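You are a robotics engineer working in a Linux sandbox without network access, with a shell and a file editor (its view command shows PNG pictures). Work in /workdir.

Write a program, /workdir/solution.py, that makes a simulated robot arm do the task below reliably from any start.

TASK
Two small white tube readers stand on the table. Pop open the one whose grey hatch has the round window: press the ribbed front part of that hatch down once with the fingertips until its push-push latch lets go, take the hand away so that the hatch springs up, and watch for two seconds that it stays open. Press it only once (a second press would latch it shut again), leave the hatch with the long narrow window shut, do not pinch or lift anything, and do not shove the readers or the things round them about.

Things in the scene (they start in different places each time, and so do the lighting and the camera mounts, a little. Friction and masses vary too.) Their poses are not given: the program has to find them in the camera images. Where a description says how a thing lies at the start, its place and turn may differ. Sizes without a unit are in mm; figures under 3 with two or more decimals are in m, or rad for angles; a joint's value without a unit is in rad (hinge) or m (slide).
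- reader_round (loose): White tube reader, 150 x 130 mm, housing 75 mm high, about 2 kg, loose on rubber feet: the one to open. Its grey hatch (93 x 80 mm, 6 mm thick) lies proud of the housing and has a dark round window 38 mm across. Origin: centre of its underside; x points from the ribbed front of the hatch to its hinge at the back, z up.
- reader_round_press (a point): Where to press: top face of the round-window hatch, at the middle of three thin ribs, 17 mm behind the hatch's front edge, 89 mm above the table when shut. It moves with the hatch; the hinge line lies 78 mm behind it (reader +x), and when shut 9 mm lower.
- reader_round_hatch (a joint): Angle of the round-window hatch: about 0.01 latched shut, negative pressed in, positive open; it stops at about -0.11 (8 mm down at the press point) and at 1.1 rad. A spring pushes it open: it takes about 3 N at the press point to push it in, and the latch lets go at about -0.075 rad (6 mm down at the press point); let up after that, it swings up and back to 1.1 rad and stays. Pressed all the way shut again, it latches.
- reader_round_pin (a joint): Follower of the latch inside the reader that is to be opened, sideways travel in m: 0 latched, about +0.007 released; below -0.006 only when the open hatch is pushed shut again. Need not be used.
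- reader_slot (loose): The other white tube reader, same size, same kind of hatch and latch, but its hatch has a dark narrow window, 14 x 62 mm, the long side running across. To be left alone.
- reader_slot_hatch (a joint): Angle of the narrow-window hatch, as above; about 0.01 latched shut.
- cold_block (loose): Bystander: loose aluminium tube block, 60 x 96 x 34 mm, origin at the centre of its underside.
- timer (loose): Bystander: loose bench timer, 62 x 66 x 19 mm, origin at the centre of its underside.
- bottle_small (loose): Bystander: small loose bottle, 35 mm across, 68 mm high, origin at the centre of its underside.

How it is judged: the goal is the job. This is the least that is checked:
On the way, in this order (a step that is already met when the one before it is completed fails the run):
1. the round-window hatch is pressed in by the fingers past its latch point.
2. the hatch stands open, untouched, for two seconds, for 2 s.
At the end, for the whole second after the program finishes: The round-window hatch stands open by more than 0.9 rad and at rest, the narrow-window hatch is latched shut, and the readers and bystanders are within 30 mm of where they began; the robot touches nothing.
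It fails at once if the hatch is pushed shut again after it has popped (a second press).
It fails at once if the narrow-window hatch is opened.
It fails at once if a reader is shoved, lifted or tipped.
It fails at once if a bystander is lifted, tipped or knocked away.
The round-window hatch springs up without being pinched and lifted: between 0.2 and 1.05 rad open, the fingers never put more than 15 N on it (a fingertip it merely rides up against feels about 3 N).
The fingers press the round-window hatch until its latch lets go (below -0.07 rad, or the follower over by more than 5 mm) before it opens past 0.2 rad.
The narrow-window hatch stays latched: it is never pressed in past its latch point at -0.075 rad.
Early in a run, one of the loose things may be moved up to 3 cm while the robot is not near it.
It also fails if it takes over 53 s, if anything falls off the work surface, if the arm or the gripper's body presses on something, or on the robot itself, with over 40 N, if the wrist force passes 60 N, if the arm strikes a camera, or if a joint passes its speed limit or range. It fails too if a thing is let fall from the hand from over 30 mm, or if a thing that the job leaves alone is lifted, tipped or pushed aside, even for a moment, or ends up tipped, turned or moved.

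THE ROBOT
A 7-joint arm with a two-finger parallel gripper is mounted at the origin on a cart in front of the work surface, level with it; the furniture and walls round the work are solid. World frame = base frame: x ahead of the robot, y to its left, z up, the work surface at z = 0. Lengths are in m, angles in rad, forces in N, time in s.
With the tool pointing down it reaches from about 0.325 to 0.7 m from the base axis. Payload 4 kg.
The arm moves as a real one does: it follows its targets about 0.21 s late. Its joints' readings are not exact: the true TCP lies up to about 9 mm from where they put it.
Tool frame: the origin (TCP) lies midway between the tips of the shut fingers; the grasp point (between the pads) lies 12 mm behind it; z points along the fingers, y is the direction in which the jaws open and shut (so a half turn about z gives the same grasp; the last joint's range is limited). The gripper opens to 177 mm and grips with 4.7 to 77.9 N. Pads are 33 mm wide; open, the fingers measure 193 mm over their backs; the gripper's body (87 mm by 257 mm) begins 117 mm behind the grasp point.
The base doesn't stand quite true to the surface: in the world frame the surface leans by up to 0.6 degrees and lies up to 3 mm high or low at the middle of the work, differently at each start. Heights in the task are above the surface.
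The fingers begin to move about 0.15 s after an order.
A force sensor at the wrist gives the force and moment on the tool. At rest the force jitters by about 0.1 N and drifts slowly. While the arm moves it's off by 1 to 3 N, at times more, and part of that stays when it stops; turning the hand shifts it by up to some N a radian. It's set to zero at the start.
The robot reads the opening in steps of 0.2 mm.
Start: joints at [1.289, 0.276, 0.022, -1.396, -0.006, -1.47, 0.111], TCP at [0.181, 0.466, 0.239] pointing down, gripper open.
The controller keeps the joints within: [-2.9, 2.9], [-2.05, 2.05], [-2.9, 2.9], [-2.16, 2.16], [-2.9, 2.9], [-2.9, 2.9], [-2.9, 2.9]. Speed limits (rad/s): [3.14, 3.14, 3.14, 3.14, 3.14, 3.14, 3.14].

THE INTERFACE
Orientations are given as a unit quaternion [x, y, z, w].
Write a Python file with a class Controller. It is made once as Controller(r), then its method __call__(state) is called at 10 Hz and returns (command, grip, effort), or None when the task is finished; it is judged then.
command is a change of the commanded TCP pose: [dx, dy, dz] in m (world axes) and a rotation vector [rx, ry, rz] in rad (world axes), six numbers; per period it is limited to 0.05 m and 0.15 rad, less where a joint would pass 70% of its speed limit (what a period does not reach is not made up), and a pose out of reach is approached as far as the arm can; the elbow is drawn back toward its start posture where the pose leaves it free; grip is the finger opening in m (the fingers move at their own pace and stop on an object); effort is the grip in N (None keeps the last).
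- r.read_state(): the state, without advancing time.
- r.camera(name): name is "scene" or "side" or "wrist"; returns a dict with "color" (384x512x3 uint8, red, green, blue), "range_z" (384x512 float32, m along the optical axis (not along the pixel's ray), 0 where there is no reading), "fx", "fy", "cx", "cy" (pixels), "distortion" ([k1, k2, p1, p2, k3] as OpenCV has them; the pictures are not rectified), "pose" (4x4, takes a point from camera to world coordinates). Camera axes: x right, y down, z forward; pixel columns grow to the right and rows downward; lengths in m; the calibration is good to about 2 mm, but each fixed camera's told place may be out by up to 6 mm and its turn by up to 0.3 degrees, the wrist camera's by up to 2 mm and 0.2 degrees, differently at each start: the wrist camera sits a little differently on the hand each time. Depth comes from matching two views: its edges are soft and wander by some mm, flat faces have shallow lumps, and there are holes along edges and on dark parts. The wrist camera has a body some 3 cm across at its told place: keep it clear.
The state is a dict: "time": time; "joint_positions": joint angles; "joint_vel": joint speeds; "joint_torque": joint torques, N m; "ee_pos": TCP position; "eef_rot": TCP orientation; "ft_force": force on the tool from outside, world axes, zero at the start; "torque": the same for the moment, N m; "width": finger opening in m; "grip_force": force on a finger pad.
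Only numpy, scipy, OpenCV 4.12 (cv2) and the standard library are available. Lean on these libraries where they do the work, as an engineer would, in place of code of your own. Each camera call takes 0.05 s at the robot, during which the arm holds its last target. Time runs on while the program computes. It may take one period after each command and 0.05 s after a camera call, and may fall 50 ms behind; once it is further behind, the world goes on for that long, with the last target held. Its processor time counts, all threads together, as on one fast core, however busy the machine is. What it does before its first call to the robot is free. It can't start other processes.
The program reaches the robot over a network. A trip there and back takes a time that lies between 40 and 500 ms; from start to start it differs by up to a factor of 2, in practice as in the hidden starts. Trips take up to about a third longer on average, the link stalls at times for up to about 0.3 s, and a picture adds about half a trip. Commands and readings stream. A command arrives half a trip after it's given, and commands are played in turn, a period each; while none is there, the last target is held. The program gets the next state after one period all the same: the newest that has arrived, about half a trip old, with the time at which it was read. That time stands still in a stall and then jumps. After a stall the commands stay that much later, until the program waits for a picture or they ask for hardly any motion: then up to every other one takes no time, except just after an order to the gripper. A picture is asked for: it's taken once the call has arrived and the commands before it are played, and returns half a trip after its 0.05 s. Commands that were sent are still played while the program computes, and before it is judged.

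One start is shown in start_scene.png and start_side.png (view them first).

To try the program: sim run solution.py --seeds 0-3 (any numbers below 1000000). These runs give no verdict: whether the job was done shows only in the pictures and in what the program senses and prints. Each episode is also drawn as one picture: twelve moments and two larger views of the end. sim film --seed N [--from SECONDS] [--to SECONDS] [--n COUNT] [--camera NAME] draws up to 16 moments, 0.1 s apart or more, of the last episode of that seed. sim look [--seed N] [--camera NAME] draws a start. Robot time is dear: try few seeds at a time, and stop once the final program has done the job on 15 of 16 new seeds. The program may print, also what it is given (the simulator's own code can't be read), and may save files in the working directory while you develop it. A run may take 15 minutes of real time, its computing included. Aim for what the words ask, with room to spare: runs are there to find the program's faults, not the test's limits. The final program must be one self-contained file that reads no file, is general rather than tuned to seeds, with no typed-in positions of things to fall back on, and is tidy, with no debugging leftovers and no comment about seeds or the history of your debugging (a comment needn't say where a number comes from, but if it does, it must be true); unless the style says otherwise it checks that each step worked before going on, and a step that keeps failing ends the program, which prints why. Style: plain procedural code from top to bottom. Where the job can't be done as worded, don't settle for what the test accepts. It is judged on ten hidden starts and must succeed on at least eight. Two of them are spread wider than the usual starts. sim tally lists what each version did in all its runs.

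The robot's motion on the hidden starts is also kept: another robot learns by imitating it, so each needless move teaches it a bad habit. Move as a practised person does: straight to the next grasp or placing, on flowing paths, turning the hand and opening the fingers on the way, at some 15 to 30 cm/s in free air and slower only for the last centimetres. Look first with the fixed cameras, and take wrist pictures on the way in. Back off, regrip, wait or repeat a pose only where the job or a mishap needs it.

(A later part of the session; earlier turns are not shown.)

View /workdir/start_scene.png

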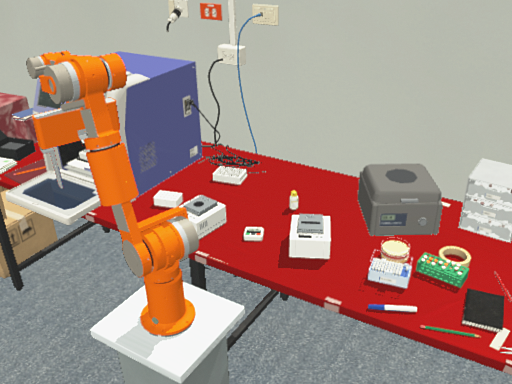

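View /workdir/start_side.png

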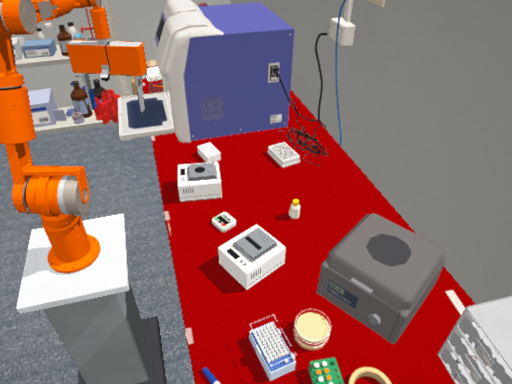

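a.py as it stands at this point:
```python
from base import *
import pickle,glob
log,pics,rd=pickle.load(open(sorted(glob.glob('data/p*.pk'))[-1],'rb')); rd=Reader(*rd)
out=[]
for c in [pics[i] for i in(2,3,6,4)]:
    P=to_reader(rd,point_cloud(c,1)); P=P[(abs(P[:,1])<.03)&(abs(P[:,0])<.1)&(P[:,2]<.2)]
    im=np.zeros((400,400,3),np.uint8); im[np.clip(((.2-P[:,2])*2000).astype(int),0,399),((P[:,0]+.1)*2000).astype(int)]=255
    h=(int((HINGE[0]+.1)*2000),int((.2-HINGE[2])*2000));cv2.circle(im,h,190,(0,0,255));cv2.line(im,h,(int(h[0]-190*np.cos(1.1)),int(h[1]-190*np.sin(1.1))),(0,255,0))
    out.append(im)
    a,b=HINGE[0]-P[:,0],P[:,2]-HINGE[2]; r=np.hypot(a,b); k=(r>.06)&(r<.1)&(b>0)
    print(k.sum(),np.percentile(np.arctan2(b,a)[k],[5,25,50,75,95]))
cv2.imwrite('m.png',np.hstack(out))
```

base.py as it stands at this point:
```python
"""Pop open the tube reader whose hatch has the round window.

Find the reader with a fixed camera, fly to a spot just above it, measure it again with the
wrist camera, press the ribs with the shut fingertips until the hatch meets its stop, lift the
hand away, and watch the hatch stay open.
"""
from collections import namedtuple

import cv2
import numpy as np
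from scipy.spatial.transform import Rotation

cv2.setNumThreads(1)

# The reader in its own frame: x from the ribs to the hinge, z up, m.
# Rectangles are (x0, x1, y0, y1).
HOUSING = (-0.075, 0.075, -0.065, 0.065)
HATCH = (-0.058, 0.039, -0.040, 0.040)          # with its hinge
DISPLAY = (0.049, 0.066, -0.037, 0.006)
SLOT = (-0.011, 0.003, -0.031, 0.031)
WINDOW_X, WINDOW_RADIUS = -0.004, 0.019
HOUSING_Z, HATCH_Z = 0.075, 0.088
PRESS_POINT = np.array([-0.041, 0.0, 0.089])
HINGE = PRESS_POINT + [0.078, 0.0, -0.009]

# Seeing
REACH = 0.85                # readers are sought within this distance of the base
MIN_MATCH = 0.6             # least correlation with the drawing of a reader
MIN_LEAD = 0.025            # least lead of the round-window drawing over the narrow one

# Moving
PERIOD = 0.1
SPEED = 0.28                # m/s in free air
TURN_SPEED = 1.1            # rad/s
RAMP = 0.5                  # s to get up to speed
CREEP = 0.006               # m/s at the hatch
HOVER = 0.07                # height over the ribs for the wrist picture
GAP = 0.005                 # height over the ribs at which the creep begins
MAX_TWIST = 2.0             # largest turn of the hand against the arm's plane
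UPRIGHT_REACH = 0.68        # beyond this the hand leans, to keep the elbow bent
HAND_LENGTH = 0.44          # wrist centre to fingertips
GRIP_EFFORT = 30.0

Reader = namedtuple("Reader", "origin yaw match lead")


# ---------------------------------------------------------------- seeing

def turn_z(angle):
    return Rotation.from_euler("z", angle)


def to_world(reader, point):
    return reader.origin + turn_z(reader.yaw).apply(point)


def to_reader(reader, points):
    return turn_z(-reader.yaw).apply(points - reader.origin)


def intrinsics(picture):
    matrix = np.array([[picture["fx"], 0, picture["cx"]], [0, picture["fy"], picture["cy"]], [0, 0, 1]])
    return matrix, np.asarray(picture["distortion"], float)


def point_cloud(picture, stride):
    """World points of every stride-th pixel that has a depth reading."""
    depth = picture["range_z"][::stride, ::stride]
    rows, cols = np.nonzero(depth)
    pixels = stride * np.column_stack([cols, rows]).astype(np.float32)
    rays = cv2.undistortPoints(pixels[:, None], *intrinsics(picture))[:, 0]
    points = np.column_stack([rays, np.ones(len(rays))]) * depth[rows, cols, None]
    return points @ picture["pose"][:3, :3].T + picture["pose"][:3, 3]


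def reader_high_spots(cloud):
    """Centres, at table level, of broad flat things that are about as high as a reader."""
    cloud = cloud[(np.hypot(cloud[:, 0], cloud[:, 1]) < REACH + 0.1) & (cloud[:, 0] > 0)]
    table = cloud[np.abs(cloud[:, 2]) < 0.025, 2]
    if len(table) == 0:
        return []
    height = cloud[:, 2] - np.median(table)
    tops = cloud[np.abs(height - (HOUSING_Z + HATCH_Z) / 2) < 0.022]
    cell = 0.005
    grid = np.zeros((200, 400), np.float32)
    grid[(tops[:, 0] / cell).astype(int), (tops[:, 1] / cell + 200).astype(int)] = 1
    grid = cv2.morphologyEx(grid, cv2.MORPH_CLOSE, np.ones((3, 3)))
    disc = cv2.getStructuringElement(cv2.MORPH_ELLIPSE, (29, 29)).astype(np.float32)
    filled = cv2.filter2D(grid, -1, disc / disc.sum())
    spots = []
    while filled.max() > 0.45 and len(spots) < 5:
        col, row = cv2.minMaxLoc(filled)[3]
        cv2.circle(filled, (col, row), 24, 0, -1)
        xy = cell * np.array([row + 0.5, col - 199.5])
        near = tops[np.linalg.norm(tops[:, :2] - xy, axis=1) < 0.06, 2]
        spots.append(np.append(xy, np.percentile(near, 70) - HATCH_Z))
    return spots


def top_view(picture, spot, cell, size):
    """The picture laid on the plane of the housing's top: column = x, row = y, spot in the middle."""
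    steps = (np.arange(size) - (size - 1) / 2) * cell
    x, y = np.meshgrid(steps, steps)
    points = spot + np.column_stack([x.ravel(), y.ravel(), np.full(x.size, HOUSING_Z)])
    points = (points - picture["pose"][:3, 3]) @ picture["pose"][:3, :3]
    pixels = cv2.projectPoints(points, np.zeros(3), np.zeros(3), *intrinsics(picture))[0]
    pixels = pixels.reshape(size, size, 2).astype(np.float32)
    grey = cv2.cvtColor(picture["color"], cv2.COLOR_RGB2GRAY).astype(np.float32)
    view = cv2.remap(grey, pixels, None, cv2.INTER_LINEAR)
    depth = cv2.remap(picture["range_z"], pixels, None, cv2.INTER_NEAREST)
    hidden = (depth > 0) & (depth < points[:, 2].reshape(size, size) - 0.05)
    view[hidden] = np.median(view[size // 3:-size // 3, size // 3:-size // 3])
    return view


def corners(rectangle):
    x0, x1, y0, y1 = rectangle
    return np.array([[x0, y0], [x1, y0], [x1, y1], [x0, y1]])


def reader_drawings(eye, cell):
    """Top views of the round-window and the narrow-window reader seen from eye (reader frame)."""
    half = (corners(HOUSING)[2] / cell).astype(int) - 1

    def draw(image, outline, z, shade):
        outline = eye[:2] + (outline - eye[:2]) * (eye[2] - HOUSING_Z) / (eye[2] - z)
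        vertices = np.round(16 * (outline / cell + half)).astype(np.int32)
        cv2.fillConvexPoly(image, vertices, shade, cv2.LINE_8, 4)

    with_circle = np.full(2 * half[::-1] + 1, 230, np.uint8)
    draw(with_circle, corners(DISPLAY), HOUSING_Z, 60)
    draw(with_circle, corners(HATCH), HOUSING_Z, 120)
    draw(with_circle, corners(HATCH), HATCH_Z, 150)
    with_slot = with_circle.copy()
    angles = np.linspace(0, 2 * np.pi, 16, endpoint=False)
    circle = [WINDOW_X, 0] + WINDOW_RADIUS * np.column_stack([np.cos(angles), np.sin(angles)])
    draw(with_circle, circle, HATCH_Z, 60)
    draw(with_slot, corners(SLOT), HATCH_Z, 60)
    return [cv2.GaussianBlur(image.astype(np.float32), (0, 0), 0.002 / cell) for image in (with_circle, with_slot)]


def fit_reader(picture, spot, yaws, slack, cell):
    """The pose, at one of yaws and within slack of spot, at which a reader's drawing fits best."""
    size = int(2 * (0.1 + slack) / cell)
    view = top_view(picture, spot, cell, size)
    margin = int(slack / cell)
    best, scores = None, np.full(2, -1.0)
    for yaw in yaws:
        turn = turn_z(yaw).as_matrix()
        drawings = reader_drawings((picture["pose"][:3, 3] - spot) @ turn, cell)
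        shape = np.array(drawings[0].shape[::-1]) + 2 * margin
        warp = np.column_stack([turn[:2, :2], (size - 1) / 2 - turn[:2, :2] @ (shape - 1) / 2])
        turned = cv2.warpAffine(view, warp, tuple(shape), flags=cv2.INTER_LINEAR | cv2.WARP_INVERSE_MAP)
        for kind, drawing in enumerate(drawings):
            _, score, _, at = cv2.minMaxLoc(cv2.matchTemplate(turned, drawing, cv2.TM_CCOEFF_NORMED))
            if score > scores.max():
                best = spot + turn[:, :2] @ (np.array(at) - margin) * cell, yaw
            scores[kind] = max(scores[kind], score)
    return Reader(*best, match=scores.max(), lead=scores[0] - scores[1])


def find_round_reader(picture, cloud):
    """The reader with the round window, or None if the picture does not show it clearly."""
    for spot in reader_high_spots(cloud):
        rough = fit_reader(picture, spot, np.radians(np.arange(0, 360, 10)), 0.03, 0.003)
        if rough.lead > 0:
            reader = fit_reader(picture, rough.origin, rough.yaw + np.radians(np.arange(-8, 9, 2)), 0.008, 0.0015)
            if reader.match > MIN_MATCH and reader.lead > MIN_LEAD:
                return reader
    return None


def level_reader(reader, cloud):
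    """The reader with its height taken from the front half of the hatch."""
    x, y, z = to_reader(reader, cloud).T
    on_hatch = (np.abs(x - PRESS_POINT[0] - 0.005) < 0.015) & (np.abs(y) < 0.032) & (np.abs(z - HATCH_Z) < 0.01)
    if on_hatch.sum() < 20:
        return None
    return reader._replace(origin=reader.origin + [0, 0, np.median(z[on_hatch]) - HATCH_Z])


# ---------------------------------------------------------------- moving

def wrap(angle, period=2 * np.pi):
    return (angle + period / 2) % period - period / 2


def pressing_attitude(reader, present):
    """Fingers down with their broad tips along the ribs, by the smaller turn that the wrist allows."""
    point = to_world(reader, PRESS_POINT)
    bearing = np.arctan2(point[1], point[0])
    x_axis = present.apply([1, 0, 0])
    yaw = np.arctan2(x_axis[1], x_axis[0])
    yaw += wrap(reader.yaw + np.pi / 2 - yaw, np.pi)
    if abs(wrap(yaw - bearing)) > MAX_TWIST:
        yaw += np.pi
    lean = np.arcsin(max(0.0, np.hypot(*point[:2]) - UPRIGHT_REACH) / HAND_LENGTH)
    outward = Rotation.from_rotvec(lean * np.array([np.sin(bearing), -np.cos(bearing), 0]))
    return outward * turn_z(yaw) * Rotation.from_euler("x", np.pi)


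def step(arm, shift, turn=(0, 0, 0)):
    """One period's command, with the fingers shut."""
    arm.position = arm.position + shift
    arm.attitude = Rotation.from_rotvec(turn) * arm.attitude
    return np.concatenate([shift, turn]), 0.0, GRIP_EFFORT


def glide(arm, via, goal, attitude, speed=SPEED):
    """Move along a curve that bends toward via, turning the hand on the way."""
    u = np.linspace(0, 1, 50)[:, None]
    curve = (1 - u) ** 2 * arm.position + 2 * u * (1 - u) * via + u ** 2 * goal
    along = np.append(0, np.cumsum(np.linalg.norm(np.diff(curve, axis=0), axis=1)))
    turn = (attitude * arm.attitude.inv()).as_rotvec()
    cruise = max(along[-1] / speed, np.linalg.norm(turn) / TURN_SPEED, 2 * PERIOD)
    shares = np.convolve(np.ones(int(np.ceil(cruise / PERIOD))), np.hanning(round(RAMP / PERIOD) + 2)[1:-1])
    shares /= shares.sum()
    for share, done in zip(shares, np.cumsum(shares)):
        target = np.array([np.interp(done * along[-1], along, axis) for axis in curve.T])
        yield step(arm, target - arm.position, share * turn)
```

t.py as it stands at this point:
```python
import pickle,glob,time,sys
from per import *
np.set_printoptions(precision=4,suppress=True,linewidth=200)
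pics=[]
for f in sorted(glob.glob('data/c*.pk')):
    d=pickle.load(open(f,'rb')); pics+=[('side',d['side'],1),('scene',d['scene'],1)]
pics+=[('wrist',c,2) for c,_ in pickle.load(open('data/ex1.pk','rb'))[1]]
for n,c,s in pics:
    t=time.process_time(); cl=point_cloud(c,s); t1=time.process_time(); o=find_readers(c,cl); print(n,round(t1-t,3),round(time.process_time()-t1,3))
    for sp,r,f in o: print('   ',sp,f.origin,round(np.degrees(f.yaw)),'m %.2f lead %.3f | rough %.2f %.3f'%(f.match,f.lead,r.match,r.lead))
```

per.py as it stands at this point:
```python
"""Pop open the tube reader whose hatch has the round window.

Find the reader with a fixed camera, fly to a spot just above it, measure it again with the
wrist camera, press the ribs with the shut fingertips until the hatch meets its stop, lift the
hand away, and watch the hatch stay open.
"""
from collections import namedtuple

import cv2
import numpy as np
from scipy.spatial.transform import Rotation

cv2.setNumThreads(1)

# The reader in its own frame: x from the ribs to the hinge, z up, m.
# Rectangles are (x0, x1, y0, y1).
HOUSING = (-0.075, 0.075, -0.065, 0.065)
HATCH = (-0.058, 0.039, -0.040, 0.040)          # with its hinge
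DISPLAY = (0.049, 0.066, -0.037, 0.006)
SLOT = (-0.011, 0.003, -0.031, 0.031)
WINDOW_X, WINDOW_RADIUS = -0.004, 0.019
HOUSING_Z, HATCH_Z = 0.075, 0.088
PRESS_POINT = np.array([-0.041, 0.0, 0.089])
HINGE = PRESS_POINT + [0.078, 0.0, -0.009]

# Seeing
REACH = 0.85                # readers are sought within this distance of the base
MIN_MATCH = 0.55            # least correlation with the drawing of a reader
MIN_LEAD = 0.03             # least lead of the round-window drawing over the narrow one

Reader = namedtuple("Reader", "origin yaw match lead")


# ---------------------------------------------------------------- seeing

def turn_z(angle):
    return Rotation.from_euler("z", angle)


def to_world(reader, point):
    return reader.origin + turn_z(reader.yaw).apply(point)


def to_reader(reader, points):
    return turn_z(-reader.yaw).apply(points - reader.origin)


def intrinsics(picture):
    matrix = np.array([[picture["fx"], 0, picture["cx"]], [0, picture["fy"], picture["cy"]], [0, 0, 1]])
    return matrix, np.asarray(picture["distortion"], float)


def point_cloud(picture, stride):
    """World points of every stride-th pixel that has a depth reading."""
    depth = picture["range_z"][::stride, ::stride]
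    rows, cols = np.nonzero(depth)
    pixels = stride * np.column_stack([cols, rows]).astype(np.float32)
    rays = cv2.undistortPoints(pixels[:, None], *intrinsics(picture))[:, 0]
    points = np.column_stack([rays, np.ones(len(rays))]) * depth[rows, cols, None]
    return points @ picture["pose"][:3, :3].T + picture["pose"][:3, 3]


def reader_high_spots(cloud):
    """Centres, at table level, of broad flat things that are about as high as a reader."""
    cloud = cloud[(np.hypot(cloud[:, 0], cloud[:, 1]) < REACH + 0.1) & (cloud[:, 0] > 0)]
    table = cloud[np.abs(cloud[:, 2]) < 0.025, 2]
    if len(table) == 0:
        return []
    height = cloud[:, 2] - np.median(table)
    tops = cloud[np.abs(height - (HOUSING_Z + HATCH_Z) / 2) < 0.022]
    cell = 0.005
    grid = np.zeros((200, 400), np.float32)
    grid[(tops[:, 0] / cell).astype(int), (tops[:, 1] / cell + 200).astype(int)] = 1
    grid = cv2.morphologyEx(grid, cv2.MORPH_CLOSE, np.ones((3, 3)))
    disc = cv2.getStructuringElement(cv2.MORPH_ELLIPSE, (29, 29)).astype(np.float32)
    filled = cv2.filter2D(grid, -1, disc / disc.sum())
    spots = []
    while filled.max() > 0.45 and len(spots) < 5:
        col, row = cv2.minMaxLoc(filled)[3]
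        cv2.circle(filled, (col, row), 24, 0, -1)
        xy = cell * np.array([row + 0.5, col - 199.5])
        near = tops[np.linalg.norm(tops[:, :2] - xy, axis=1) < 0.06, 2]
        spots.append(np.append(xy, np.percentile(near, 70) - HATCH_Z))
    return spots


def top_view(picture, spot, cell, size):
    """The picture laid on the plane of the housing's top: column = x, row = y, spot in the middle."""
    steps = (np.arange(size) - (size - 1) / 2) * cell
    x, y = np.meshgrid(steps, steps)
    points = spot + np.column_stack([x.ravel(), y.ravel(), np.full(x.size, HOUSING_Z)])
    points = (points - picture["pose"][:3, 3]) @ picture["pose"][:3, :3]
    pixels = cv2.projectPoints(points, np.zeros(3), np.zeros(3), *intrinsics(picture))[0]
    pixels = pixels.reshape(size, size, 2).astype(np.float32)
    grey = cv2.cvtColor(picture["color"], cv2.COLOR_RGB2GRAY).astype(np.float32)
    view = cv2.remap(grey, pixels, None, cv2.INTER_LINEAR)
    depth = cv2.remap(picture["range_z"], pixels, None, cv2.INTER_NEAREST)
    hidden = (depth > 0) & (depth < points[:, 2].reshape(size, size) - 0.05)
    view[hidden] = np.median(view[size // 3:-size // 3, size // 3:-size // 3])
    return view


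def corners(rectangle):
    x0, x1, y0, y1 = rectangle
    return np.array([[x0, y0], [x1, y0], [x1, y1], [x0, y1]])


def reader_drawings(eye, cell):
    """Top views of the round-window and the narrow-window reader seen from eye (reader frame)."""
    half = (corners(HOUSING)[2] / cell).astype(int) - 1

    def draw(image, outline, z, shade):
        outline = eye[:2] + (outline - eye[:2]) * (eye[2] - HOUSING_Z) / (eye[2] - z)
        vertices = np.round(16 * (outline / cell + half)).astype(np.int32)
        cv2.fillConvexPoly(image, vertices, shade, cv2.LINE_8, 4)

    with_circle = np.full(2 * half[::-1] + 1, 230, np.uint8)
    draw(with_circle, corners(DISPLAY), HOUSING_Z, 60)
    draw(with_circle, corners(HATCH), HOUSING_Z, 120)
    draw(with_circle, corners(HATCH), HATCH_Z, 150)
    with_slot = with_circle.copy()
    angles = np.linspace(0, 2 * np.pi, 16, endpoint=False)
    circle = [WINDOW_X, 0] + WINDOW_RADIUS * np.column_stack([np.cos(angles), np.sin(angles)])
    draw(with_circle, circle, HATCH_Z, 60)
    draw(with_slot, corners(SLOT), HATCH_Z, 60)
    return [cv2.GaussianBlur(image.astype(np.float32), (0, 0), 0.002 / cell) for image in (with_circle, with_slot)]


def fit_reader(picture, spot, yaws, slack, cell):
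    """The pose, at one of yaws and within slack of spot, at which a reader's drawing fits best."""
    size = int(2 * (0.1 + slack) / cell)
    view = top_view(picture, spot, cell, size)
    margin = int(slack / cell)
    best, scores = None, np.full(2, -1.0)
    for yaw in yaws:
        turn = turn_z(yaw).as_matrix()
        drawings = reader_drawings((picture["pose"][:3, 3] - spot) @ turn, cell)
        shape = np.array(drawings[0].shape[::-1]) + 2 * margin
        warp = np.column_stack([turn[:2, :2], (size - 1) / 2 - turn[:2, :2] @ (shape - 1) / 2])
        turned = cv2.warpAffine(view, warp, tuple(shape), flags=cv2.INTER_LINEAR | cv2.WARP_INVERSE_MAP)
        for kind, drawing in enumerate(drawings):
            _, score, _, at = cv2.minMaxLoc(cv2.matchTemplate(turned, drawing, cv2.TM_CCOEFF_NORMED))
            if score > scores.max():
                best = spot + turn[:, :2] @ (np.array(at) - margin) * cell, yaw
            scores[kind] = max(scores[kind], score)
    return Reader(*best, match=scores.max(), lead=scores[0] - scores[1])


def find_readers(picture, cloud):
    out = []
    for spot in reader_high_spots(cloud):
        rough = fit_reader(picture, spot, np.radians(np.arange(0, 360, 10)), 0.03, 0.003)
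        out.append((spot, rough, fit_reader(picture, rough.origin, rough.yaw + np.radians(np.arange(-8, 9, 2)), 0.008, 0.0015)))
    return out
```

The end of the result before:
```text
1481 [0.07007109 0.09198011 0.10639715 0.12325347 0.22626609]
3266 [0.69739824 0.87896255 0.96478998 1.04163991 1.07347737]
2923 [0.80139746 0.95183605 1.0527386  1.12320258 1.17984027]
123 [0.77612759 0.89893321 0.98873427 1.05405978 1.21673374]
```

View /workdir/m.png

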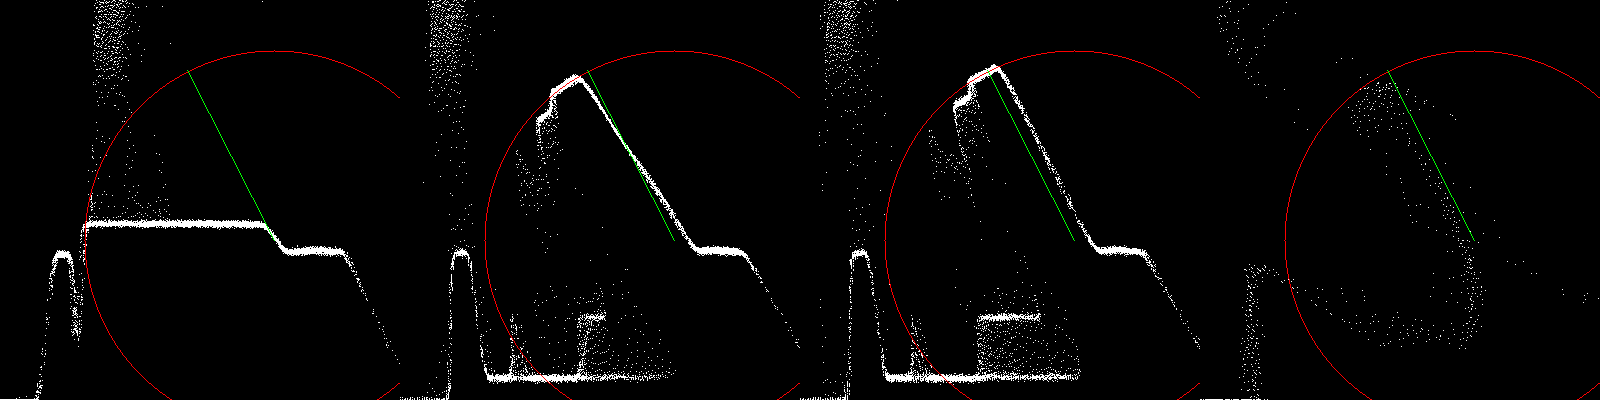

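```bash
cd /workdir; python3 - <<'E'
s=open('base.py').read()
a=s.index('# Seeing\n'); b=s.index('Reader = namedtuple')
s=s[:a]+'''# Seeing
REACH = 0.95                # readers are sought within this distance of the base
MIN_MATCH = 0.6             # least correlation with the drawing of a reader
MIN_LEAD = 0.025            # least lead of the round-window drawing over the narrow one
SHUT_ANGLE, OPEN_ANGLE = 0.2, 0.95

# Moving
PERIOD = 0.1
SPEED = 0.28                # m/s in free air
LIFT_SPEED = 0.18           # m/s away from the hatch
TURN_SPEED = 1.0            # rad/s
RAMP = 0.5                  # s to get up to speed
MAX_TWIST = 2.0             # largest turn of the hand against the arm's plane
UPRIGHT = (0.38, 0.68)      # outside these distances from the base the hand leans, to spare the elbow
HAND_LENGTH = 0.44          # wrist centre to fingertips
TIP_HALF_SIZE = np.array([0.012, 0.007])        # shut fingertips, along the tool's x and y
GRIP_EFFORT = 30.0

# Pressing; heights are those of the fingertips over the ribs
HOVER = 0.07                # for the wrist picture
LINED_UP = 0.012            # straight down from here on
DEEPEST = -0.022
DESCENT_HEIGHTS = (-0.0115, -0.006, 0.006, 0.04)
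DESCENT_SPEEDS = (0.003, 0.025, 0.03, 0.16)
DESCENT_ACCELERATION = 0.45
SETTLE_TIME = 0.3           # s from a picture until the arm has caught up with its target
STOP_FORCES = (6.0, 11.0)   # N that tell the hatch's stop from its spring: first try, second try
CLEAR = np.array([-0.025, 0.0, 0.07])           # from the ribs to outside the hatch's swing
SWING_TIME = 3.0            # s allowed for the hatch to spring up
WATCH_TIME = 2.1
LOOKS = 3

'''+s[b:]
s=s.replace('< REACH + 0.1)','< REACH)')
s=s.replace('from collections import namedtuple\n','from collections import namedtuple\nfrom types import SimpleNamespace\n')
s=s.replace('''    lean = np.arcsin(max(0.0, np.hypot(*point[:2]) - UPRIGHT_REACH) / HAND_LENGTH)
''','''    distance = np.hypot(*point[:2])
    lean = np.arcsin((distance - np.clip(distance, *UPRIGHT)) / HAND_LENGTH)
''')
s=s.replace('''# ---------------------------------------------------------------- moving
''','''def hatch_angle(reader, cloud):
    """The hatch's angle, from the upper face of its outer part; None if that is not in the cloud."""
    x, y, z = (to_reader(reader, cloud) - HINGE).T
    radius = np.hypot(x, z)
    outer = (radius > 0.065) & (radius < 0.098) & (np.abs(y) < 0.03) & (z > 0)
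    if outer.sum() < 30:
        return None
    angles = np.arctan2(z[outer], -x[outer]) - np.arcsin((HATCH_Z - HINGE[2]) / radius[outer])
    return np.percentile(angles, 85)


# ---------------------------------------------------------------- moving
''')
s=s.replace('def glide(arm, via, goal, attitude, speed=SPEED):','def glide(arm, via, goal, attitude, speed):')
s=s.rstrip()+'''


def hold(arm, seconds):
    for _ in range(round(seconds / PERIOD)):
        yield step(arm, np.zeros(3))


# ---------------------------------------------------------------- the steps of the job

def look(arm, camera):
    """A picture, its point cloud and the time at which it was taken."""
    picture = arm.robot.camera(camera)
    time = arm.robot.read_state()["time"]
    return picture, point_cloud(picture, 2 if camera == "wrist" else 1), time


def look_from_afar(arm):
    for camera in ("side", "scene"):
        picture, cloud, _ = look(arm, camera)
        reader = find_round_reader(picture, cloud)
        if reader is not None:
            return reader
    return None


def look_from_above(arm):
    picture, cloud, time = look(arm, "wrist")
    reader = find_round_reader(picture, cloud)
    return (None if reader is None else level_reader(reader, cloud)), time


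def fly_over(arm, reader):
    """Swing round the base, staying high for the first half, to a spot above the ribs."""
    goal = to_world(reader, PRESS_POINT + [0, 0, HOVER])
    middle = (arm.position + goal)[:2] / 2
    via = np.append(middle * np.hypot(*arm.position[:2]) / np.hypot(*middle), arm.position[2])
    yield from glide(arm, via, goal, pressing_attitude(reader, arm.attitude), SPEED)


def press(arm, reader, stop_force, picture_time):
    """One stroke down on the ribs, ever slower; returns whether the hatch's stop was felt."""
    attitude = pressing_attitude(reader, arm.attitude)
    lowest_corner = np.abs(attitude.as_matrix()[2, :2]) @ TIP_HALF_SIZE
    ribs = to_world(reader, PRESS_POINT) + [0, 0, lowest_corner]
    start, free_forces, speed = arm.position, [], 0.0
    while arm.position[2] - ribs[2] > DEEPEST:
        # The arm lags its commands, so the first readings still show where it rests over the
        # reader: what they differ from its target is taken out of the stroke.
        if start is not None and arm.state["time"] >= picture_time + SETTLE_TIME:
            arm.position = arm.position + arm.state["ee_pos"] - start
            start = None

        force = arm.state["ft_force"][2]
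        if arm.state["ee_pos"][2] - ribs[2] > LINED_UP or not free_forces:
            free_forces.append(force)
        elif force - np.median(free_forces) > stop_force:
            return True

        height = arm.position[2] - ribs[2]
        speed = min(speed + DESCENT_ACCELERATION * PERIOD, np.interp(height, DESCENT_HEIGHTS, DESCENT_SPEEDS))
        ahead = ribs + [0, 0, min(LINED_UP, height - speed * PERIOD)] - arm.position
        share = 1.0 if height < LINED_UP else min(1.0, speed * PERIOD / np.linalg.norm(ahead))
        yield step(arm, share * ahead, share * (attitude * arm.attitude.inv()).as_rotvec())
    return False


def lift_away(arm, reader):
    """Straight up off the ribs, then out over the front of the reader."""
    via = to_world(reader, PRESS_POINT + [0, 0, 0.02])
    yield from glide(arm, via, to_world(reader, PRESS_POINT + CLEAR), arm.attitude, LIFT_SPEED)


def watch(arm, reader):
    """Keep still and watch the hatch; returns whether it stayed open, and its last angle."""
    deadline, open_since = arm.state["time"] + SWING_TIME, None
    yield from hold(arm, 0.3)
    while True:
        _, cloud, time = look(arm, "wrist")
        angle = hatch_angle(reader, cloud)
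        if angle is None or angle < OPEN_ANGLE:
            open_since = None
            if time > deadline:
                return False, angle
        elif open_since is None:
            open_since = time
        elif time - open_since >= WATCH_TIME:
            return True, angle
        yield from hold(arm, 0.2)


def job(arm):
    """The whole task; yields one command per period and returns how it ended."""
    for _ in range(LOOKS):
        reader = look_from_afar(arm)
        if reader is not None:
            yield from fly_over(arm, reader)
            reader, picture_time = look_from_above(arm)
        if reader is not None:
            break
        yield from hold(arm, 0.3)
    else:
        return "Gave up: the reader with the round window was not found."

    for stop_force in STOP_FORCES:
        felt_stop = yield from press(arm, reader, stop_force, picture_time)
        yield from lift_away(arm, reader)
        stayed_open, angle = yield from watch(arm, reader)
        if stayed_open:
            return f"Done: the hatch stayed open, at {angle:.2f} rad."

        # Only a hatch that is seen to be still latched may be pressed again.
        if angle is None:
            return "Gave up: the hatch cannot be seen after the press."
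        if angle > SHUT_ANGLE:
            return f"Gave up: the hatch came up to only {angle:.2f} rad."
        reader, picture_time = look_from_above(arm)
        if reader is None:
            return "Gave up: the hatch stayed shut and the reader was not found again."
    return f"Gave up: the latch did not let go; the hatch's stop was {'' if felt_stop else 'not '}felt."


class Controller:
    def __init__(self, r):
        state = r.read_state()
        # position and attitude are the commanded pose of the TCP
        self.arm = SimpleNamespace(robot=r, state=state, position=np.array(state["ee_pos"], float),
                                   attitude=Rotation.from_quat(state["eef_rot"]))
        self.commands = job(self.arm)

    def __call__(self, state):
        self.arm.state = state
        try:
            return next(self.commands)
        except StopIteration as end:
            print(end.value)
            return None
'''
open('solution.py','w').write(s)
E
cat > hook.py <<'E'

import pickle as _p, time as _t
_L=dict(log=[],pics=[],ev=[])
def _wrap(name):
    f=globals()[name]
    def g(*a):
        o=f(*a)
        if name=='look': _L['pics'].append((a[1],o[0],o[2]))
        else: _L['ev'].append((name,tuple(o) if isinstance(o,Reader) else o))
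        return o
    globals()[name]=g
for _n in('look','find_round_reader','level_reader','hatch_angle'): _wrap(_n)
_C=Controller
class Controller(_C):
    def __call__(s,st):
        c=_C.__call__(s,st); _L['log'].append((st,s.arm.position,c))
        if c is None:
            fn=f'/workdir/data/r{_t.time_ns()}.pk'; _p.dump(_L,open(fn,'wb')); print(fn)
            np.set_printoptions(precision=4,suppress=True,linewidth=200)
            for n,o in _L['ev']:
                if isinstance(o,tuple): print(n,o[0],'yaw %.0f m %.2f lead %.3f'%(np.degrees(o[1]),o[2],o[3]))
            print('angles',[o if o is None else round(float(o),2) for n,o in _L['ev'] if n=='hatch_angle'],'pic t',[round(p[2],1) for p in _L['pics']])
            rd=[o for n,o in _L['ev'] if n=='level_reader' and o]
            if rd:
                rd=Reader(*rd[-1]); lo=min(_L['log'],key=lambda l:l[0]['ee_pos'][2])[0]
                print('lowest rel. ribs mm',(1000*(to_reader(rd,lo['ee_pos'])-PRESS_POINT)).round(1),'r %.3f'%np.hypot(*lo['ee_pos'][:2]),'q',lo['joint_positions'].round(2))
        return c
E
cat solution.py hook.py > dev.py; sim run dev.py --seeds 0-3
```

```text
seed 0: ran (11.02 s, 0.17 s of it while the program computed)
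  peaks (forces smoothed over 0.04 s; joint_speed as a share of its limit): {'wrist_N': 20.52, 'joint_speed': 0.2}
  printed:
    Done: the hatch stayed open, at 1.08 rad.
    /workdir/data/r1799214834193150898.pk
    find_round_reader [0.5353 0.2765 0.0086] yaw 164 m 0.92 lead 0.047
    find_round_reader [0.538  0.2873 0.0098] yaw 166 m 0.76 lead 0.043
    level_reader [0.538  0.2873 0.0102] yaw 166 m 0.76 lead 0.043
    angles [1.08, 1.08, 1.08, 1.08, 1.08] pic t [0.3, 3.1, 6.8, 7.5, 8.2, 8.9, 9.5]
    lowest rel. ribs mm [-0.7 -0.3 -9.8] r 0.642 q [ 0.51  0.66  0.04 -1.2  -0.03 -1.27 -0.78]
seed 1: ran (12.17 s, 0.13 s of it while the program computed)
  peaks (forces smoothed over 0.04 s; joint_speed as a share of its limit): {'wrist_N': 14.47, 'joint_speed': 0.2}
  printed:
    Done: the hatch stayed open, at 1.08 rad.
    /workdir/data/r1799214837037092632.pk
    find_round_reader [ 0.611  -0.1801 -0.0034] yaw 152 m 0.94 lead 0.053
    find_round_reader [ 0.6103 -0.172   0.0057] yaw 154 m 0.86 lead 0.060
    level_reader [ 0.6103 -0.172   0.006 ] yaw 154 m 0.86 lead 0.060
    angles [1.08, 1.09, 1.08, 1.08, 1.08] pic t [0.3, 4.3, 8.0, 8.7, 9.4, 10.0, 10.7]
    lowest rel. ribs mm [-0.5 -1.1 -9.1] r 0.675 q [-0.22  0.74  0.03 -1.06 -0.02 -1.33 -1.31]
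seed 2: ran (10.03 s, 0.11 s of it while the program computed)
  peaks (forces smoothed over 0.04 s; joint_speed as a share of its limit): {'wrist_N': 17.9, 'joint_speed': 0.17}
  printed:
    Done: the hatch stayed open, at 1.08 rad.
    /workdir/data/r1799214833587377869.pk
    find_round_reader [0.627  0.2139 0.004 ] yaw 110 m 0.87 lead 0.051
    find_round_reader [0.6236 0.2149 0.0079] yaw 112 m 0.79 lead 0.067
    level_reader [0.6236 0.2149 0.008 ] yaw 112 m 0.79 lead 0.067
    angles [1.07, 1.07, 1.08, 1.07, 1.08] pic t [0.3, 3.1, 6.5, 7.0, 7.5, 8.1, 8.7]
    lowest rel. ribs mm [ -1.7  -0.3 -11.2] r 0.663 q [ 0.35  0.73  0.01 -1.1  -0.01 -1.32 -0.03]
seed 3: ran (12.12 s, 0.12 s of it while the program computed)
  peaks (forces smoothed over 0.04 s; joint_speed as a share of its limit): {'wrist_N': 18.14, 'joint_speed': 0.19}
  printed:
    Done: the hatch stayed open, at 1.08 rad.
    /workdir/data/r1799214834534228150.pk
    find_round_reader [ 0.5406 -0.2089 -0.0086] yaw 102 m 0.90 lead 0.059
    find_round_reader [ 0.5406 -0.2039  0.0037] yaw 102 m 0.69 lead 0.069
    level_reader [ 0.5406 -0.2039  0.0039] yaw 102 m 0.69 lead 0.069
    angles [1.07, 1.08, 1.08, 1.08] pic t [0.4, 4.4, 8.3, 9.1, 9.9, 10.7]
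    lowest rel. ribs mm [ -1.6   0.4 -11.7] r 0.602 q [-0.28  0.61 -0.08 -1.34  0.05 -1.2  -0.58]
seed 0 drawn, picture: /workdir/pics/film_12_0.png
seed 1 drawn, picture: /workdir/pics/film_12_1.png
seed 2 drawn, picture: /workdir/pics/film_12_2.png
seed 3 drawn, picture: /workdir/pics/film_12_3.png
4 run
```

```bash
cd /workdir; cat > a.py <<'E'
from solution import *
import pickle,glob,sys
np.set_printoptions(precision=1,suppress=True,linewidth=200)
F=sorted(glob.glob('data/r*.pk'))[-4:]; ims=[]
for f in F:
    L=pickle.load(open(f,'rb')); rd=Reader(*[o for n,o in L['ev'] if n=='level_reader'][-1]); t0=L['pics'][1][2]
    ims.append(L['pics'][1][1]['color'][...,::-1])
    if f not in (F[0],F[2]): continue
    print(f,t0)
    for st,p,c in L['log']:
        if t0-.4<st['time']<t0+4: print('%.2f'%st['time'],1000*(to_reader(rd,p)-PRESS_POINT),1000*(to_reader(rd,st['ee_pos'])-PRESS_POINT),st['ft_force'])
cv2.imwrite('m.png',np.vstack([np.hstack(ims[:2]),np.hstack(ims[2:])]))
E
python3 a.py
```

View /workdir/m.png

View /workdir/pics/film_12_0.png

```text
data/r1799214833587377869.pk 3.0667
2.69 [-1.9 -1.2 61.4] [42.6 36.9 84.3] [-1.  -1.3 -0.3]
3.20 [-1.6 -1.  52.4] [-4.6 -1.1 67.4] [-0.9 -1.2  0.2]
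3.32 [-1.1 -0.7 39. ] [-4.2 -1.9 66.8] [-0.8 -1.3  0.3]
3.42 [-1.  -0.6 23.7] [-3.4 -2.2 66.3] [-0.5 -1.2  0. ]
3.51 [-0.2 -0.1 14. ] [-2.4 -3.2 65.6] [-0.3 -1.3  1.2]
3.61 [-0.  -0.   7.9] [-1.8 -3.3 60.2] [-1.  -1.1  0.6]
3.70 [0.  0.  4.2] [-2.6 -2.9 51.9] [-0.8 -1.5  0.8]
3.78 [0.  0.  1.3] [-2.6 -2.2 41.6] [-1.4 -0.4  0.5]
3.91 [ 0.   0.  -1.5] [-1.6 -1.1 26.1] [-1.1 -0.2  0.4]
4.02 [ 0.   0.  -4.2] [-1.1 -0.6 15.9] [-0.8 -1.  -0.9]
4.11 [ 0.   0.  -6.8] [-1.  -0.3 10. ] [-0.9 -1.1  0. ]
4.20 [ 0.  0. -9.] [-1.  -0.3  6. ] [-1.4 -0.7  0.4]
4.31 [  0.    0.  -10.3] [-1.  -0.3  2.2] [-0.6 -1.   0.1]
4.42 [  0.    0.  -11.1] [-1.  -0.2 -1.1] [-0.8 -1.   0.3]
4.49 [  0.    0.  -11.5] [-1.1 -0.2 -2.6] [-1.1 -0.3  3.5]
4.60 [  0.    0.  -11.8] [-1.4 -0.3 -5.2] [-0.9 -1.2  3.6]
4.70 [  0.    0.  -12.1] [-1.5 -0.3 -7.5] [-0.8 -1.9  4. ]
4.81 [  0.    0.  -12.4] [-1.6 -0.3 -9.4] [-0.4 -1.1  3.2]
4.92 [ -0.   0. -11.] [ -1.6  -0.3 -10.4] [-0.8 -1.4  6.6]
5.02 [-0.3  0.  -5.2] [ -1.6  -0.2 -10.8] [-1.  -1.  10.1]
5.12 [-1.8  0.   6.3] [ -1.7  -0.2 -11. ] [-1.  -1.4 13.6]
5.22 [-5.5  0.  21.8] [ -1.7  -0.2 -11.2] [-2.4 -1.3 17.7]
5.28 [-11.    0.   38.2] [ -1.7  -0.3 -11.2] [-3.  -1.6 18.1]
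5.39 [-17.   0.  53.] [ -1.7  -0.3 -11. ] [-1.7 -1.3 12.5]
5.52 [-21.8  -0.   63.5] [-1.5  0.1 -8.8] [ 1.  -0.5  1. ]
5.62 [-24.4   0.   68.7] [-1.8  1.7  1.3] [-1.6  0.1  0.3]
5.68 [-25.   0.  70.] [-4.1  1.4 11.2] [-0.7 -0.6 -0. ]
5.80 [-25.   0.  70.] [-10.1   0.9  29. ] [-0.8 -0.9 -0.2]
5.89 [-25.   0.  70.] [-15.    0.7  41.8] [-0.5 -1.5  0.4]
6.02 [-25.   0.  70.] [-21.1   0.6  55.6] [-1.  -0.9  0. ]
6.11 [-25.   0.  70.] [-24.6   0.4  62.4] [-0.8 -1.   0.4]
6.56 [-25.   0.  70.] [-23.6  -0.4  69.4] [-1.1 -0.7 -0.1]
6.67 [-25.   0.  70.] [-24.6  -0.3  69.6] [-1.2 -1.2 -0.2]
data/r1799214834534228150.pk 4.4083
4.58 [-3.4  0.7 44.1] [-5.7  1.3 60.3] [-0.  -1.4 -0.1]
4.67 [-2.   0.4 30.7] [-5.6  0.9 60.1] [-0.1 -1.1 -0.3]
4.78 [-0.9 -0.  19.8] [-5.4  0.5 59.9] [-0.2 -1.1 -0.5]
4.88 [-0.  -0.  11.6] [-4.9  0.1 59.8] [ 0.1 -0.8 -0.3]
4.98 [-0.   0.   6.5] [-4.3 -0.6 59.5] [-0.5 -0.8 -0.8]
5.08 [-0.   0.   3.3] [-5.3 -0.9 56.8] [ 0.8 -1.8  0.1]
5.16 [-0.   0.   0.4] [-5.2 -0.6 52. ] [ 0.5 -1.5 -0. ]
5.28 [-0.   0.  -2.4] [-4.  -0.2 39.9] [ 0.3 -1.4 -0.6]
5.35 [-0.  0. -5.] [-2.9  0.  30.9] [ 0.6 -1.2 -0.6]
5.46 [-0.   0.  -7.6] [-1.6  0.3 19.6] [ 0.4 -1.  -0.5]
5.56 [-0.   0.  -9.4] [-1.1  0.4 12.2] [ 0.8 -1.3 -0.8]
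5.66 [ -0.    0.  -10.6] [-1.   0.4  7.1] [ 0.2 -1.3 -0.5]
5.75 [ -0.    0.  -11.2] [-0.9  0.4  3.5] [ 0.6 -1.2 -0.1]
5.87 [ -0.    0.  -11.6] [-0.9  0.4 -0.2] [ 0.3 -1.1 -0.6]
5.92 [ -0.    0.  -11.9] [-0.9  0.4 -1.7] [-0.4 -1.1 -0.9]
6.01 [ -0.    0.  -12.2] [-1.   0.3 -3.6] [-0.3 -1.   2.8]
6.15 [ -0.    0.  -12.5] [-1.3  0.3 -6.9] [-0.1 -1.4  3.1]
6.28 [ -0.    0.  -12.8] [-1.4  0.3 -9.3] [ 0.4 -1.7  3.2]
6.38 [ -0.    0.  -13.1] [ -1.5   0.3 -10.8] [ 0.7 -1.4  5.1]
6.47 [ -0.    0.  -11.7] [ -1.5   0.3 -11.3] [-0.1 -1.2 10.5]
6.52 [-0.3  0.  -5.9] [ -1.5   0.3 -11.5] [-0.2 -1.1 12.9]
6.68 [-1.8 -0.   5.7] [ -1.5   0.4 -11.6] [-0.1 -0.8 16.3]
6.76 [-5.4 -0.  21.3] [ -1.6   0.4 -11.7] [ 0.1 -0.7 16.9]
6.87 [-10.9  -0.   38. ] [ -1.6   0.4 -11.7] [-0.2 -0.7 17.8]
6.97 [-16.9  -0.   52.8] [ -1.6   0.4 -11.7] [-0.3 -0.7 18. ]
7.06 [-21.8  -0.   63.4] [ -1.6   0.3 -11.6] [-0.7 -0.8 15.2]
7.18 [-24.4  -0.   68.7] [ -1.5   0.4 -10.8] [ 1.6 -2.5  2.9]
7.28 [-25.  -0.  70.] [-0.6  1.4 -5.1] [ 1.5 -1.4 -0.3]
7.32 [-25.  -0.  70.] [-0.5  1.6 -1.3] [-0.1 -0.1 -0.4]
7.46 [-25.  -0.  70.] [-4.8  2.8 18.9] [ 0.1 -0.6 -0.2]
7.56 [-25.  -0.  70.] [-10.5   2.1  33.8] [ 1.  -1.5 -0.3]
7.67 [-25.  -0.  70.] [-17.3   1.1  48.7] [ 0.2 -1.8  0.3]
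8.38 [-25.  -0.  70.] [-24.7  -0.2  69.6] [ 0.2 -1.6 -0.5]
```

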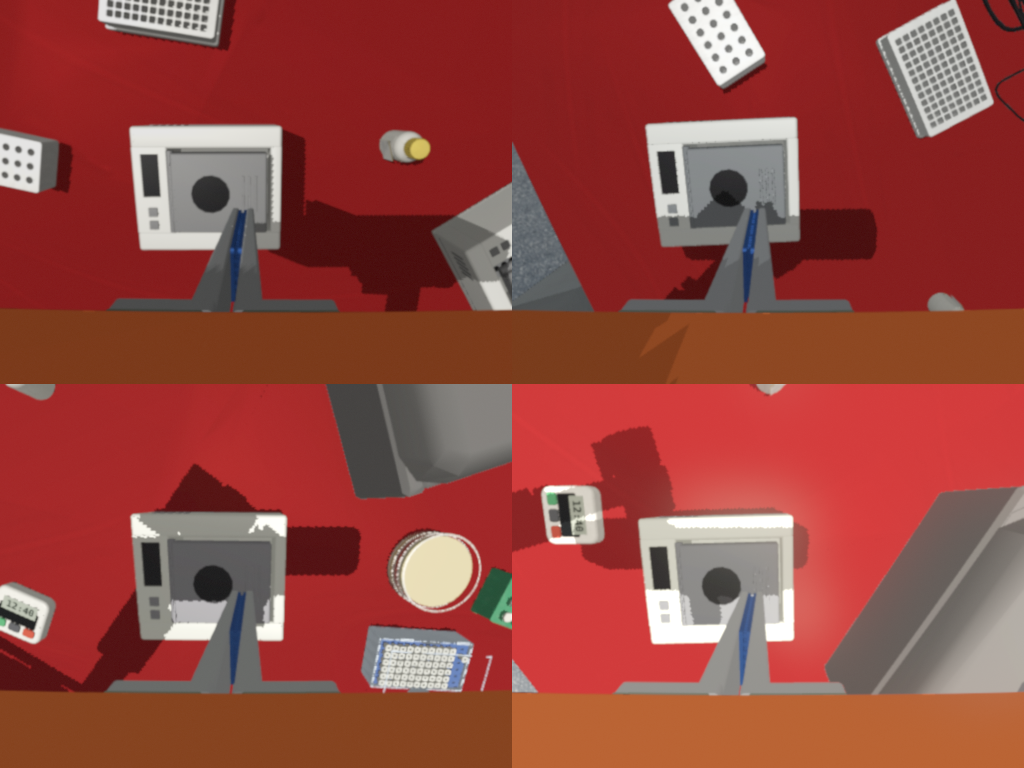

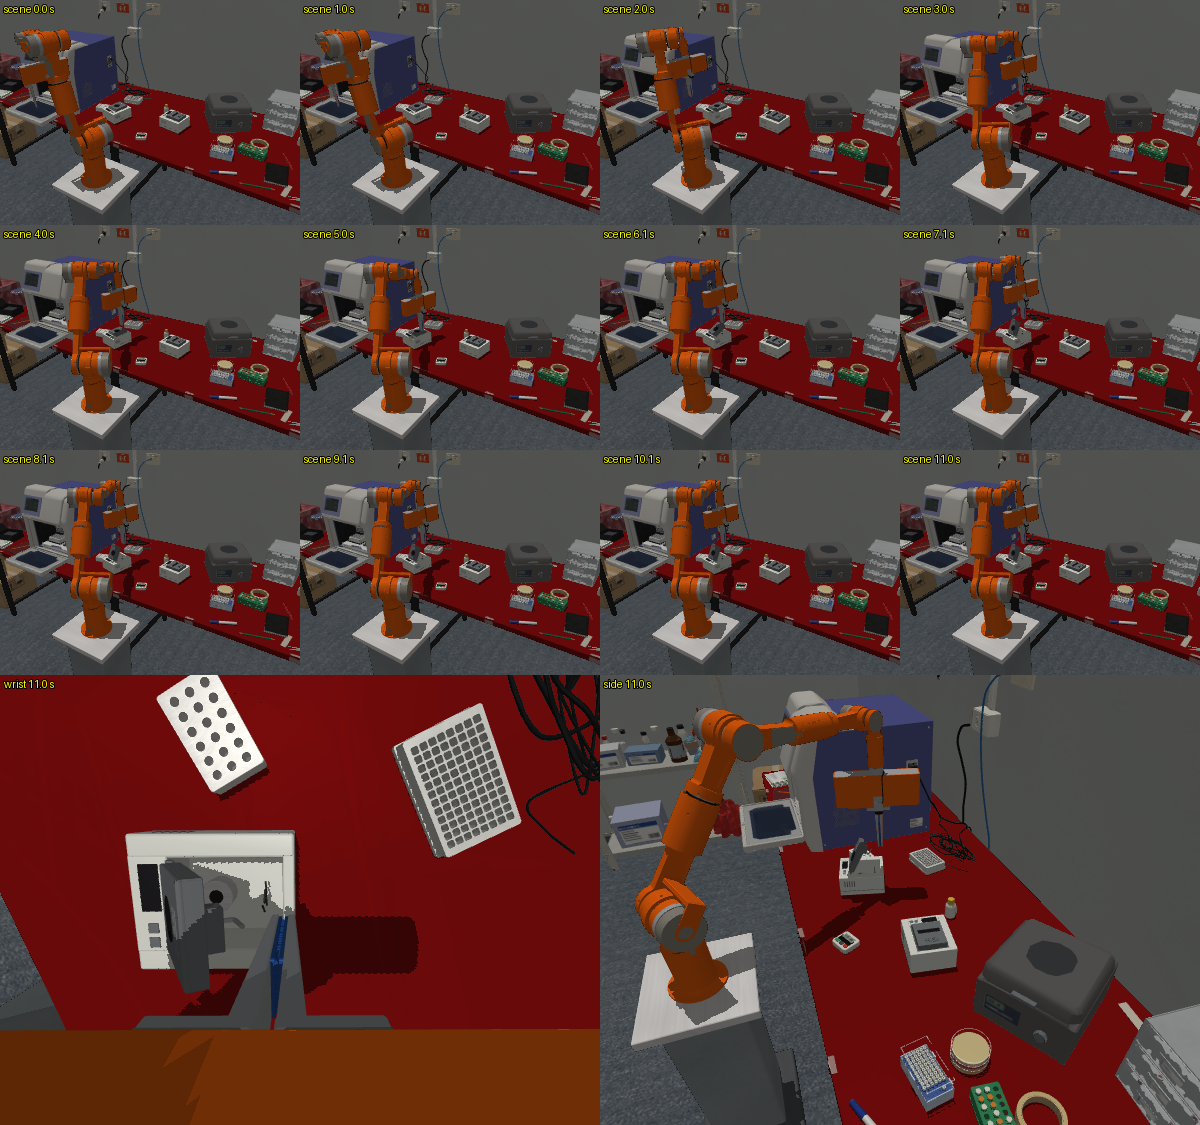

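```bash
cd /workdir; cat > t2.py <<'E'
import pickle,glob,sys,importlib,numpy as np,cv2
src=open('solution.py').read()
pics=[]
for f in sorted(glob.glob('data/c*.pk')):
    d=pickle.load(open(f,'rb')); pics+=[('fixed',d['side'],1),('fixed',d['scene'],1)]
pics+=[('wrist',c,2) for c,_ in pickle.load(open('data/ex1.pk','rb'))[1][:3]]
for f in sorted(glob.glob('data/r*.pk')):
    L=pickle.load(open(f,'rb')); pics+=[('fixed',L['pics'][0][1],1),('wrist',L['pics'][1][1],2)]
for name,expr in [('plain','im'),('log','np.log(im+20)'),('hp20','np.log(im+20)-cv2.GaussianBlur(np.log(im+20),(0,0),.02/cell)'),('hp10','np.log(im+20)-cv2.GaussianBlur(np.log(im+20),(0,0),.01/cell)')]:
    s=src.replace('    return view\n','    return flt(view,cell)\n').replace('[cv2.GaussianBlur(image.astype(np.float32), (0, 0), 0.002 / cell) for','[flt(cv2.GaussianBlur(image.astype(np.float32), (0, 0), 0.002 / cell),cell) for')+f'\ndef flt(im,cell): return {expr}\n'
    g={};exec(s,g); res={'fixed':[],'wrist':[],'junk':[]}
    for n,c,st in pics:
        for sp in g['reader_high_spots'](g['point_cloud'](c,st)):
            r=g['fit_reader'](c,sp,np.radians(np.arange(0,360,10)),.03,.003); r=g['fit_reader'](c,r.origin,r.yaw+np.radians(np.arange(-8,9,2)),.008,.0015)
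            res['junk' if sp[1]>.5 else n].append((r.match,r.lead,np.degrees(r.yaw)))
    print(name)
    for k,v in res.items():
        v=np.array(v); print('  ',k,len(v),'match %.2f..%.2f'%(v[:,0].min(),v[:,0].max()),'|lead| %.3f..%.3f'%(abs(v[:,1]).min(),abs(v[:,1]).max()), v.round(2).tolist() if k=='wrist' else '')
E
OMP_NUM_THREADS=1 python3 t2.py
```

```text
plain
   fixed 32 match 0.76..0.95 |lead| 0.036..0.066 
   wrist 7 match 0.69..0.92 |lead| 0.043..0.069 [[0.92, -0.06, 280.0], [0.85, 0.06, 154.0], [0.79, 0.07, 152.0], [0.79, 0.07, 112.0], [0.76, 0.04, 166.0], [0.69, 0.07, 102.0], [0.86, 0.06, 154.0]]
   junk 29 match 0.30..0.69 |lead| 0.001..0.011 
log
   fixed 32 match 0.79..0.95 |lead| 0.068..0.118 
   wrist 7 match 0.82..0.94 |lead| 0.087..0.133 [[0.94, -0.11, 280.0], [0.88, 0.1, 154.0], [0.84, 0.1, 152.0], [0.85, 0.13, 112.0], [0.82, 0.09, 166.0], [0.82, 0.13, 102.0], [0.9, 0.11, 154.0]]
   junk 29 match 0.25..0.63 |lead| 0.000..0.023 
hp20
   fixed 32 match 0.78..0.89 |lead| 0.086..0.155 
   wrist 7 match 0.78..0.88 |lead| 0.125..0.199 [[0.84, -0.13, 280.0], [0.86, 0.14, 152.0], [0.88, 0.16, 154.0], [0.83, 0.17, 112.0], [0.87, 0.13, 166.0], [0.78, 0.2, 102.0], [0.83, 0.17, 154.0]]
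   junk 29 match 0.26..0.50 |lead| 0.001..0.124 
hp10
   fixed 32 match 0.70..0.85 |lead| 0.110..0.196 
   wrist 7 match 0.72..0.81 |lead| 0.154..0.213 [[0.78, -0.15, 280.0], [0.78, 0.17, 152.0], [0.81, 0.19, 154.0], [0.74, 0.18, 112.0], [0.78, 0.16, 166.0], [0.72, 0.21, 102.0], [0.78, 0.2, 154.0]]
   junk 29 match 0.23..0.47 |lead| 0.000..0.185
```

```bash
cd /workdir; python3 - <<'E'
s=open('solution.py').read()
s=s.replace('''    grey = cv2.cvtColor(picture["color"], cv2.COLOR_RGB2GRAY).astype(np.float32)
''','''    grey = log_shade(cv2.cvtColor(picture["color"], cv2.COLOR_RGB2GRAY))
''')
s=s.replace('''def top_view(''','''def log_shade(grey):
    """Brightness on a log scale, on which a shadow does not weaken the contrast of what lies in it."""
    return np.log(grey.astype(np.float32) + 20)


def top_view(''')
s=s.replace('cv2.GaussianBlur(image.astype(np.float32), (0, 0), 0.002 / cell) for','log_shade(cv2.GaussianBlur(image, (0, 0), 0.002 / cell)) for')
s=s.replace('MIN_LEAD = 0.025','MIN_LEAD = 0.04 ').replace('(-0.0115, -0.006,','(-0.0105, -0.005,')
open('solution.py','w').write(s)
h=open('hook.py').read()
open('d1.py','w').write(s.replace('(0.38, 0.68)','(0.38, 0.59)')+h)
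open('d2.py','w').write(s.replace('(0.38, 0.68)','(0.66, 0.68)')+h)
open('d3.py','w').write(s.replace('ribs = to_world(reader, PRESS_POINT) + [0, 0, lowest_corner]','ribs = to_world(reader, PRESS_POINT) + [0, 0, lowest_corner + (0.018 if stop_force < 7 else 0)]')+h)
E
sim run d1.py --seeds 1-1; sim run d2.py --seeds 4-4; sim run d3.py --seeds 5-5
```

```text
seed 1: ran (12.15 s, 0.12 s of it while the program computed)
  peaks (forces smoothed over 0.04 s; joint_speed as a share of its limit): {'wrist_N': 22.82, 'joint_speed': 0.19}
  printed:
    Done: the hatch stayed open, at 1.08 rad.
    /workdir/data/r1799214962611432687.pk
    find_round_reader [ 0.6117 -0.1788 -0.0034] yaw 152 m 0.95 lead 0.108
    find_round_reader [ 0.609  -0.1726  0.005 ] yaw 152 m 0.90 lead 0.121
    level_reader [ 0.609  -0.1726  0.0056] yaw 152 m 0.90 lead 0.121
    angles [1.07, 1.08, 1.08, 1.08, 1.08] pic t [0.3, 4.3, 8.0, 8.7, 9.4, 10.0, 10.7]
    lowest rel. ribs mm [-1.4  0.3 -8. ] r 0.674 q [-0.16  0.6  -0.06 -1.35  0.02 -1.   -1.3 ]
seed 1 drawn, picture: /workdir/pics/film_13_1.png
1 run
seed 4: ran (10.47 s, 0.14 s of it while the program computed)
  peaks (forces smoothed over 0.04 s; joint_speed as a share of its limit): {'wrist_N': 29.17, 'joint_speed': 0.23}
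  printed:
    Done: the hatch stayed open, at 1.10 rad.
    /workdir/data/r1799214994996439818.pk
    find_round_reader [0.554  0.1221 0.005 ] yaw 346 m 0.91 lead 0.082
    find_round_reader [0.5579 0.134  0.0053] yaw 346 m 0.88 lead 0.093
    level_reader [0.5579 0.134  0.0056] yaw 346 m 0.88 lead 0.093
    angles [1.09, 1.1, 1.1, 1.1] pic t [0.4, 3.2, 6.9, 7.6, 8.3, 9.0]
    lowest rel. ribs mm [-1.1  0.8 -4.1] r 0.537 q [ 0.33  0.68  0.05 -1.2  -0.   -1.54 -0.95]
seed 4 drawn, picture: /workdir/pics/film_14_4.png
1 run
seed 5: ran (21.82 s, 0.19 s of it while the program computed)
  peaks (forces smoothed over 0.04 s; joint_speed as a share of its limit): {'wrist_N': 19.42, 'joint_speed': 0.19}
  printed:
    Done: the hatch stayed open, at 1.08 rad.
    /workdir/data/r1799215052571408540.pk
    find_round_reader [ 0.4465 -0.1136  0.0007] yaw 132 m 0.86 lead 0.099
    find_round_reader [ 0.4535 -0.1071  0.0009] yaw 134 m 0.83 lead 0.112
    level_reader [ 0.4535 -0.1071  0.0011] yaw 134 m 0.83 lead 0.112
    find_round_reader [ 0.4532 -0.1079  0.0012] yaw 134 m 0.86 lead 0.083
    level_reader [ 0.4532 -0.1079  0.0015] yaw 134 m 0.86 lead 0.083
    angles [0.02, 0.02, 0.02, 0.02, 1.08, 1.08, 1.08, 1.08] pic t [0.5, 4.1, 11.2, 12.0, 12.8, 13.6, 14.0, 18.1, 18.9, 19.6, 20.3]
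    lowest rel. ribs mm [-0.9 -0.  -9.1] r 0.502 q [-0.16  0.39 -0.02 -1.68  0.01 -1.07 -0.95]
seed 5 drawn, picture: /workdir/pics/film_15_5.png
1 run
```

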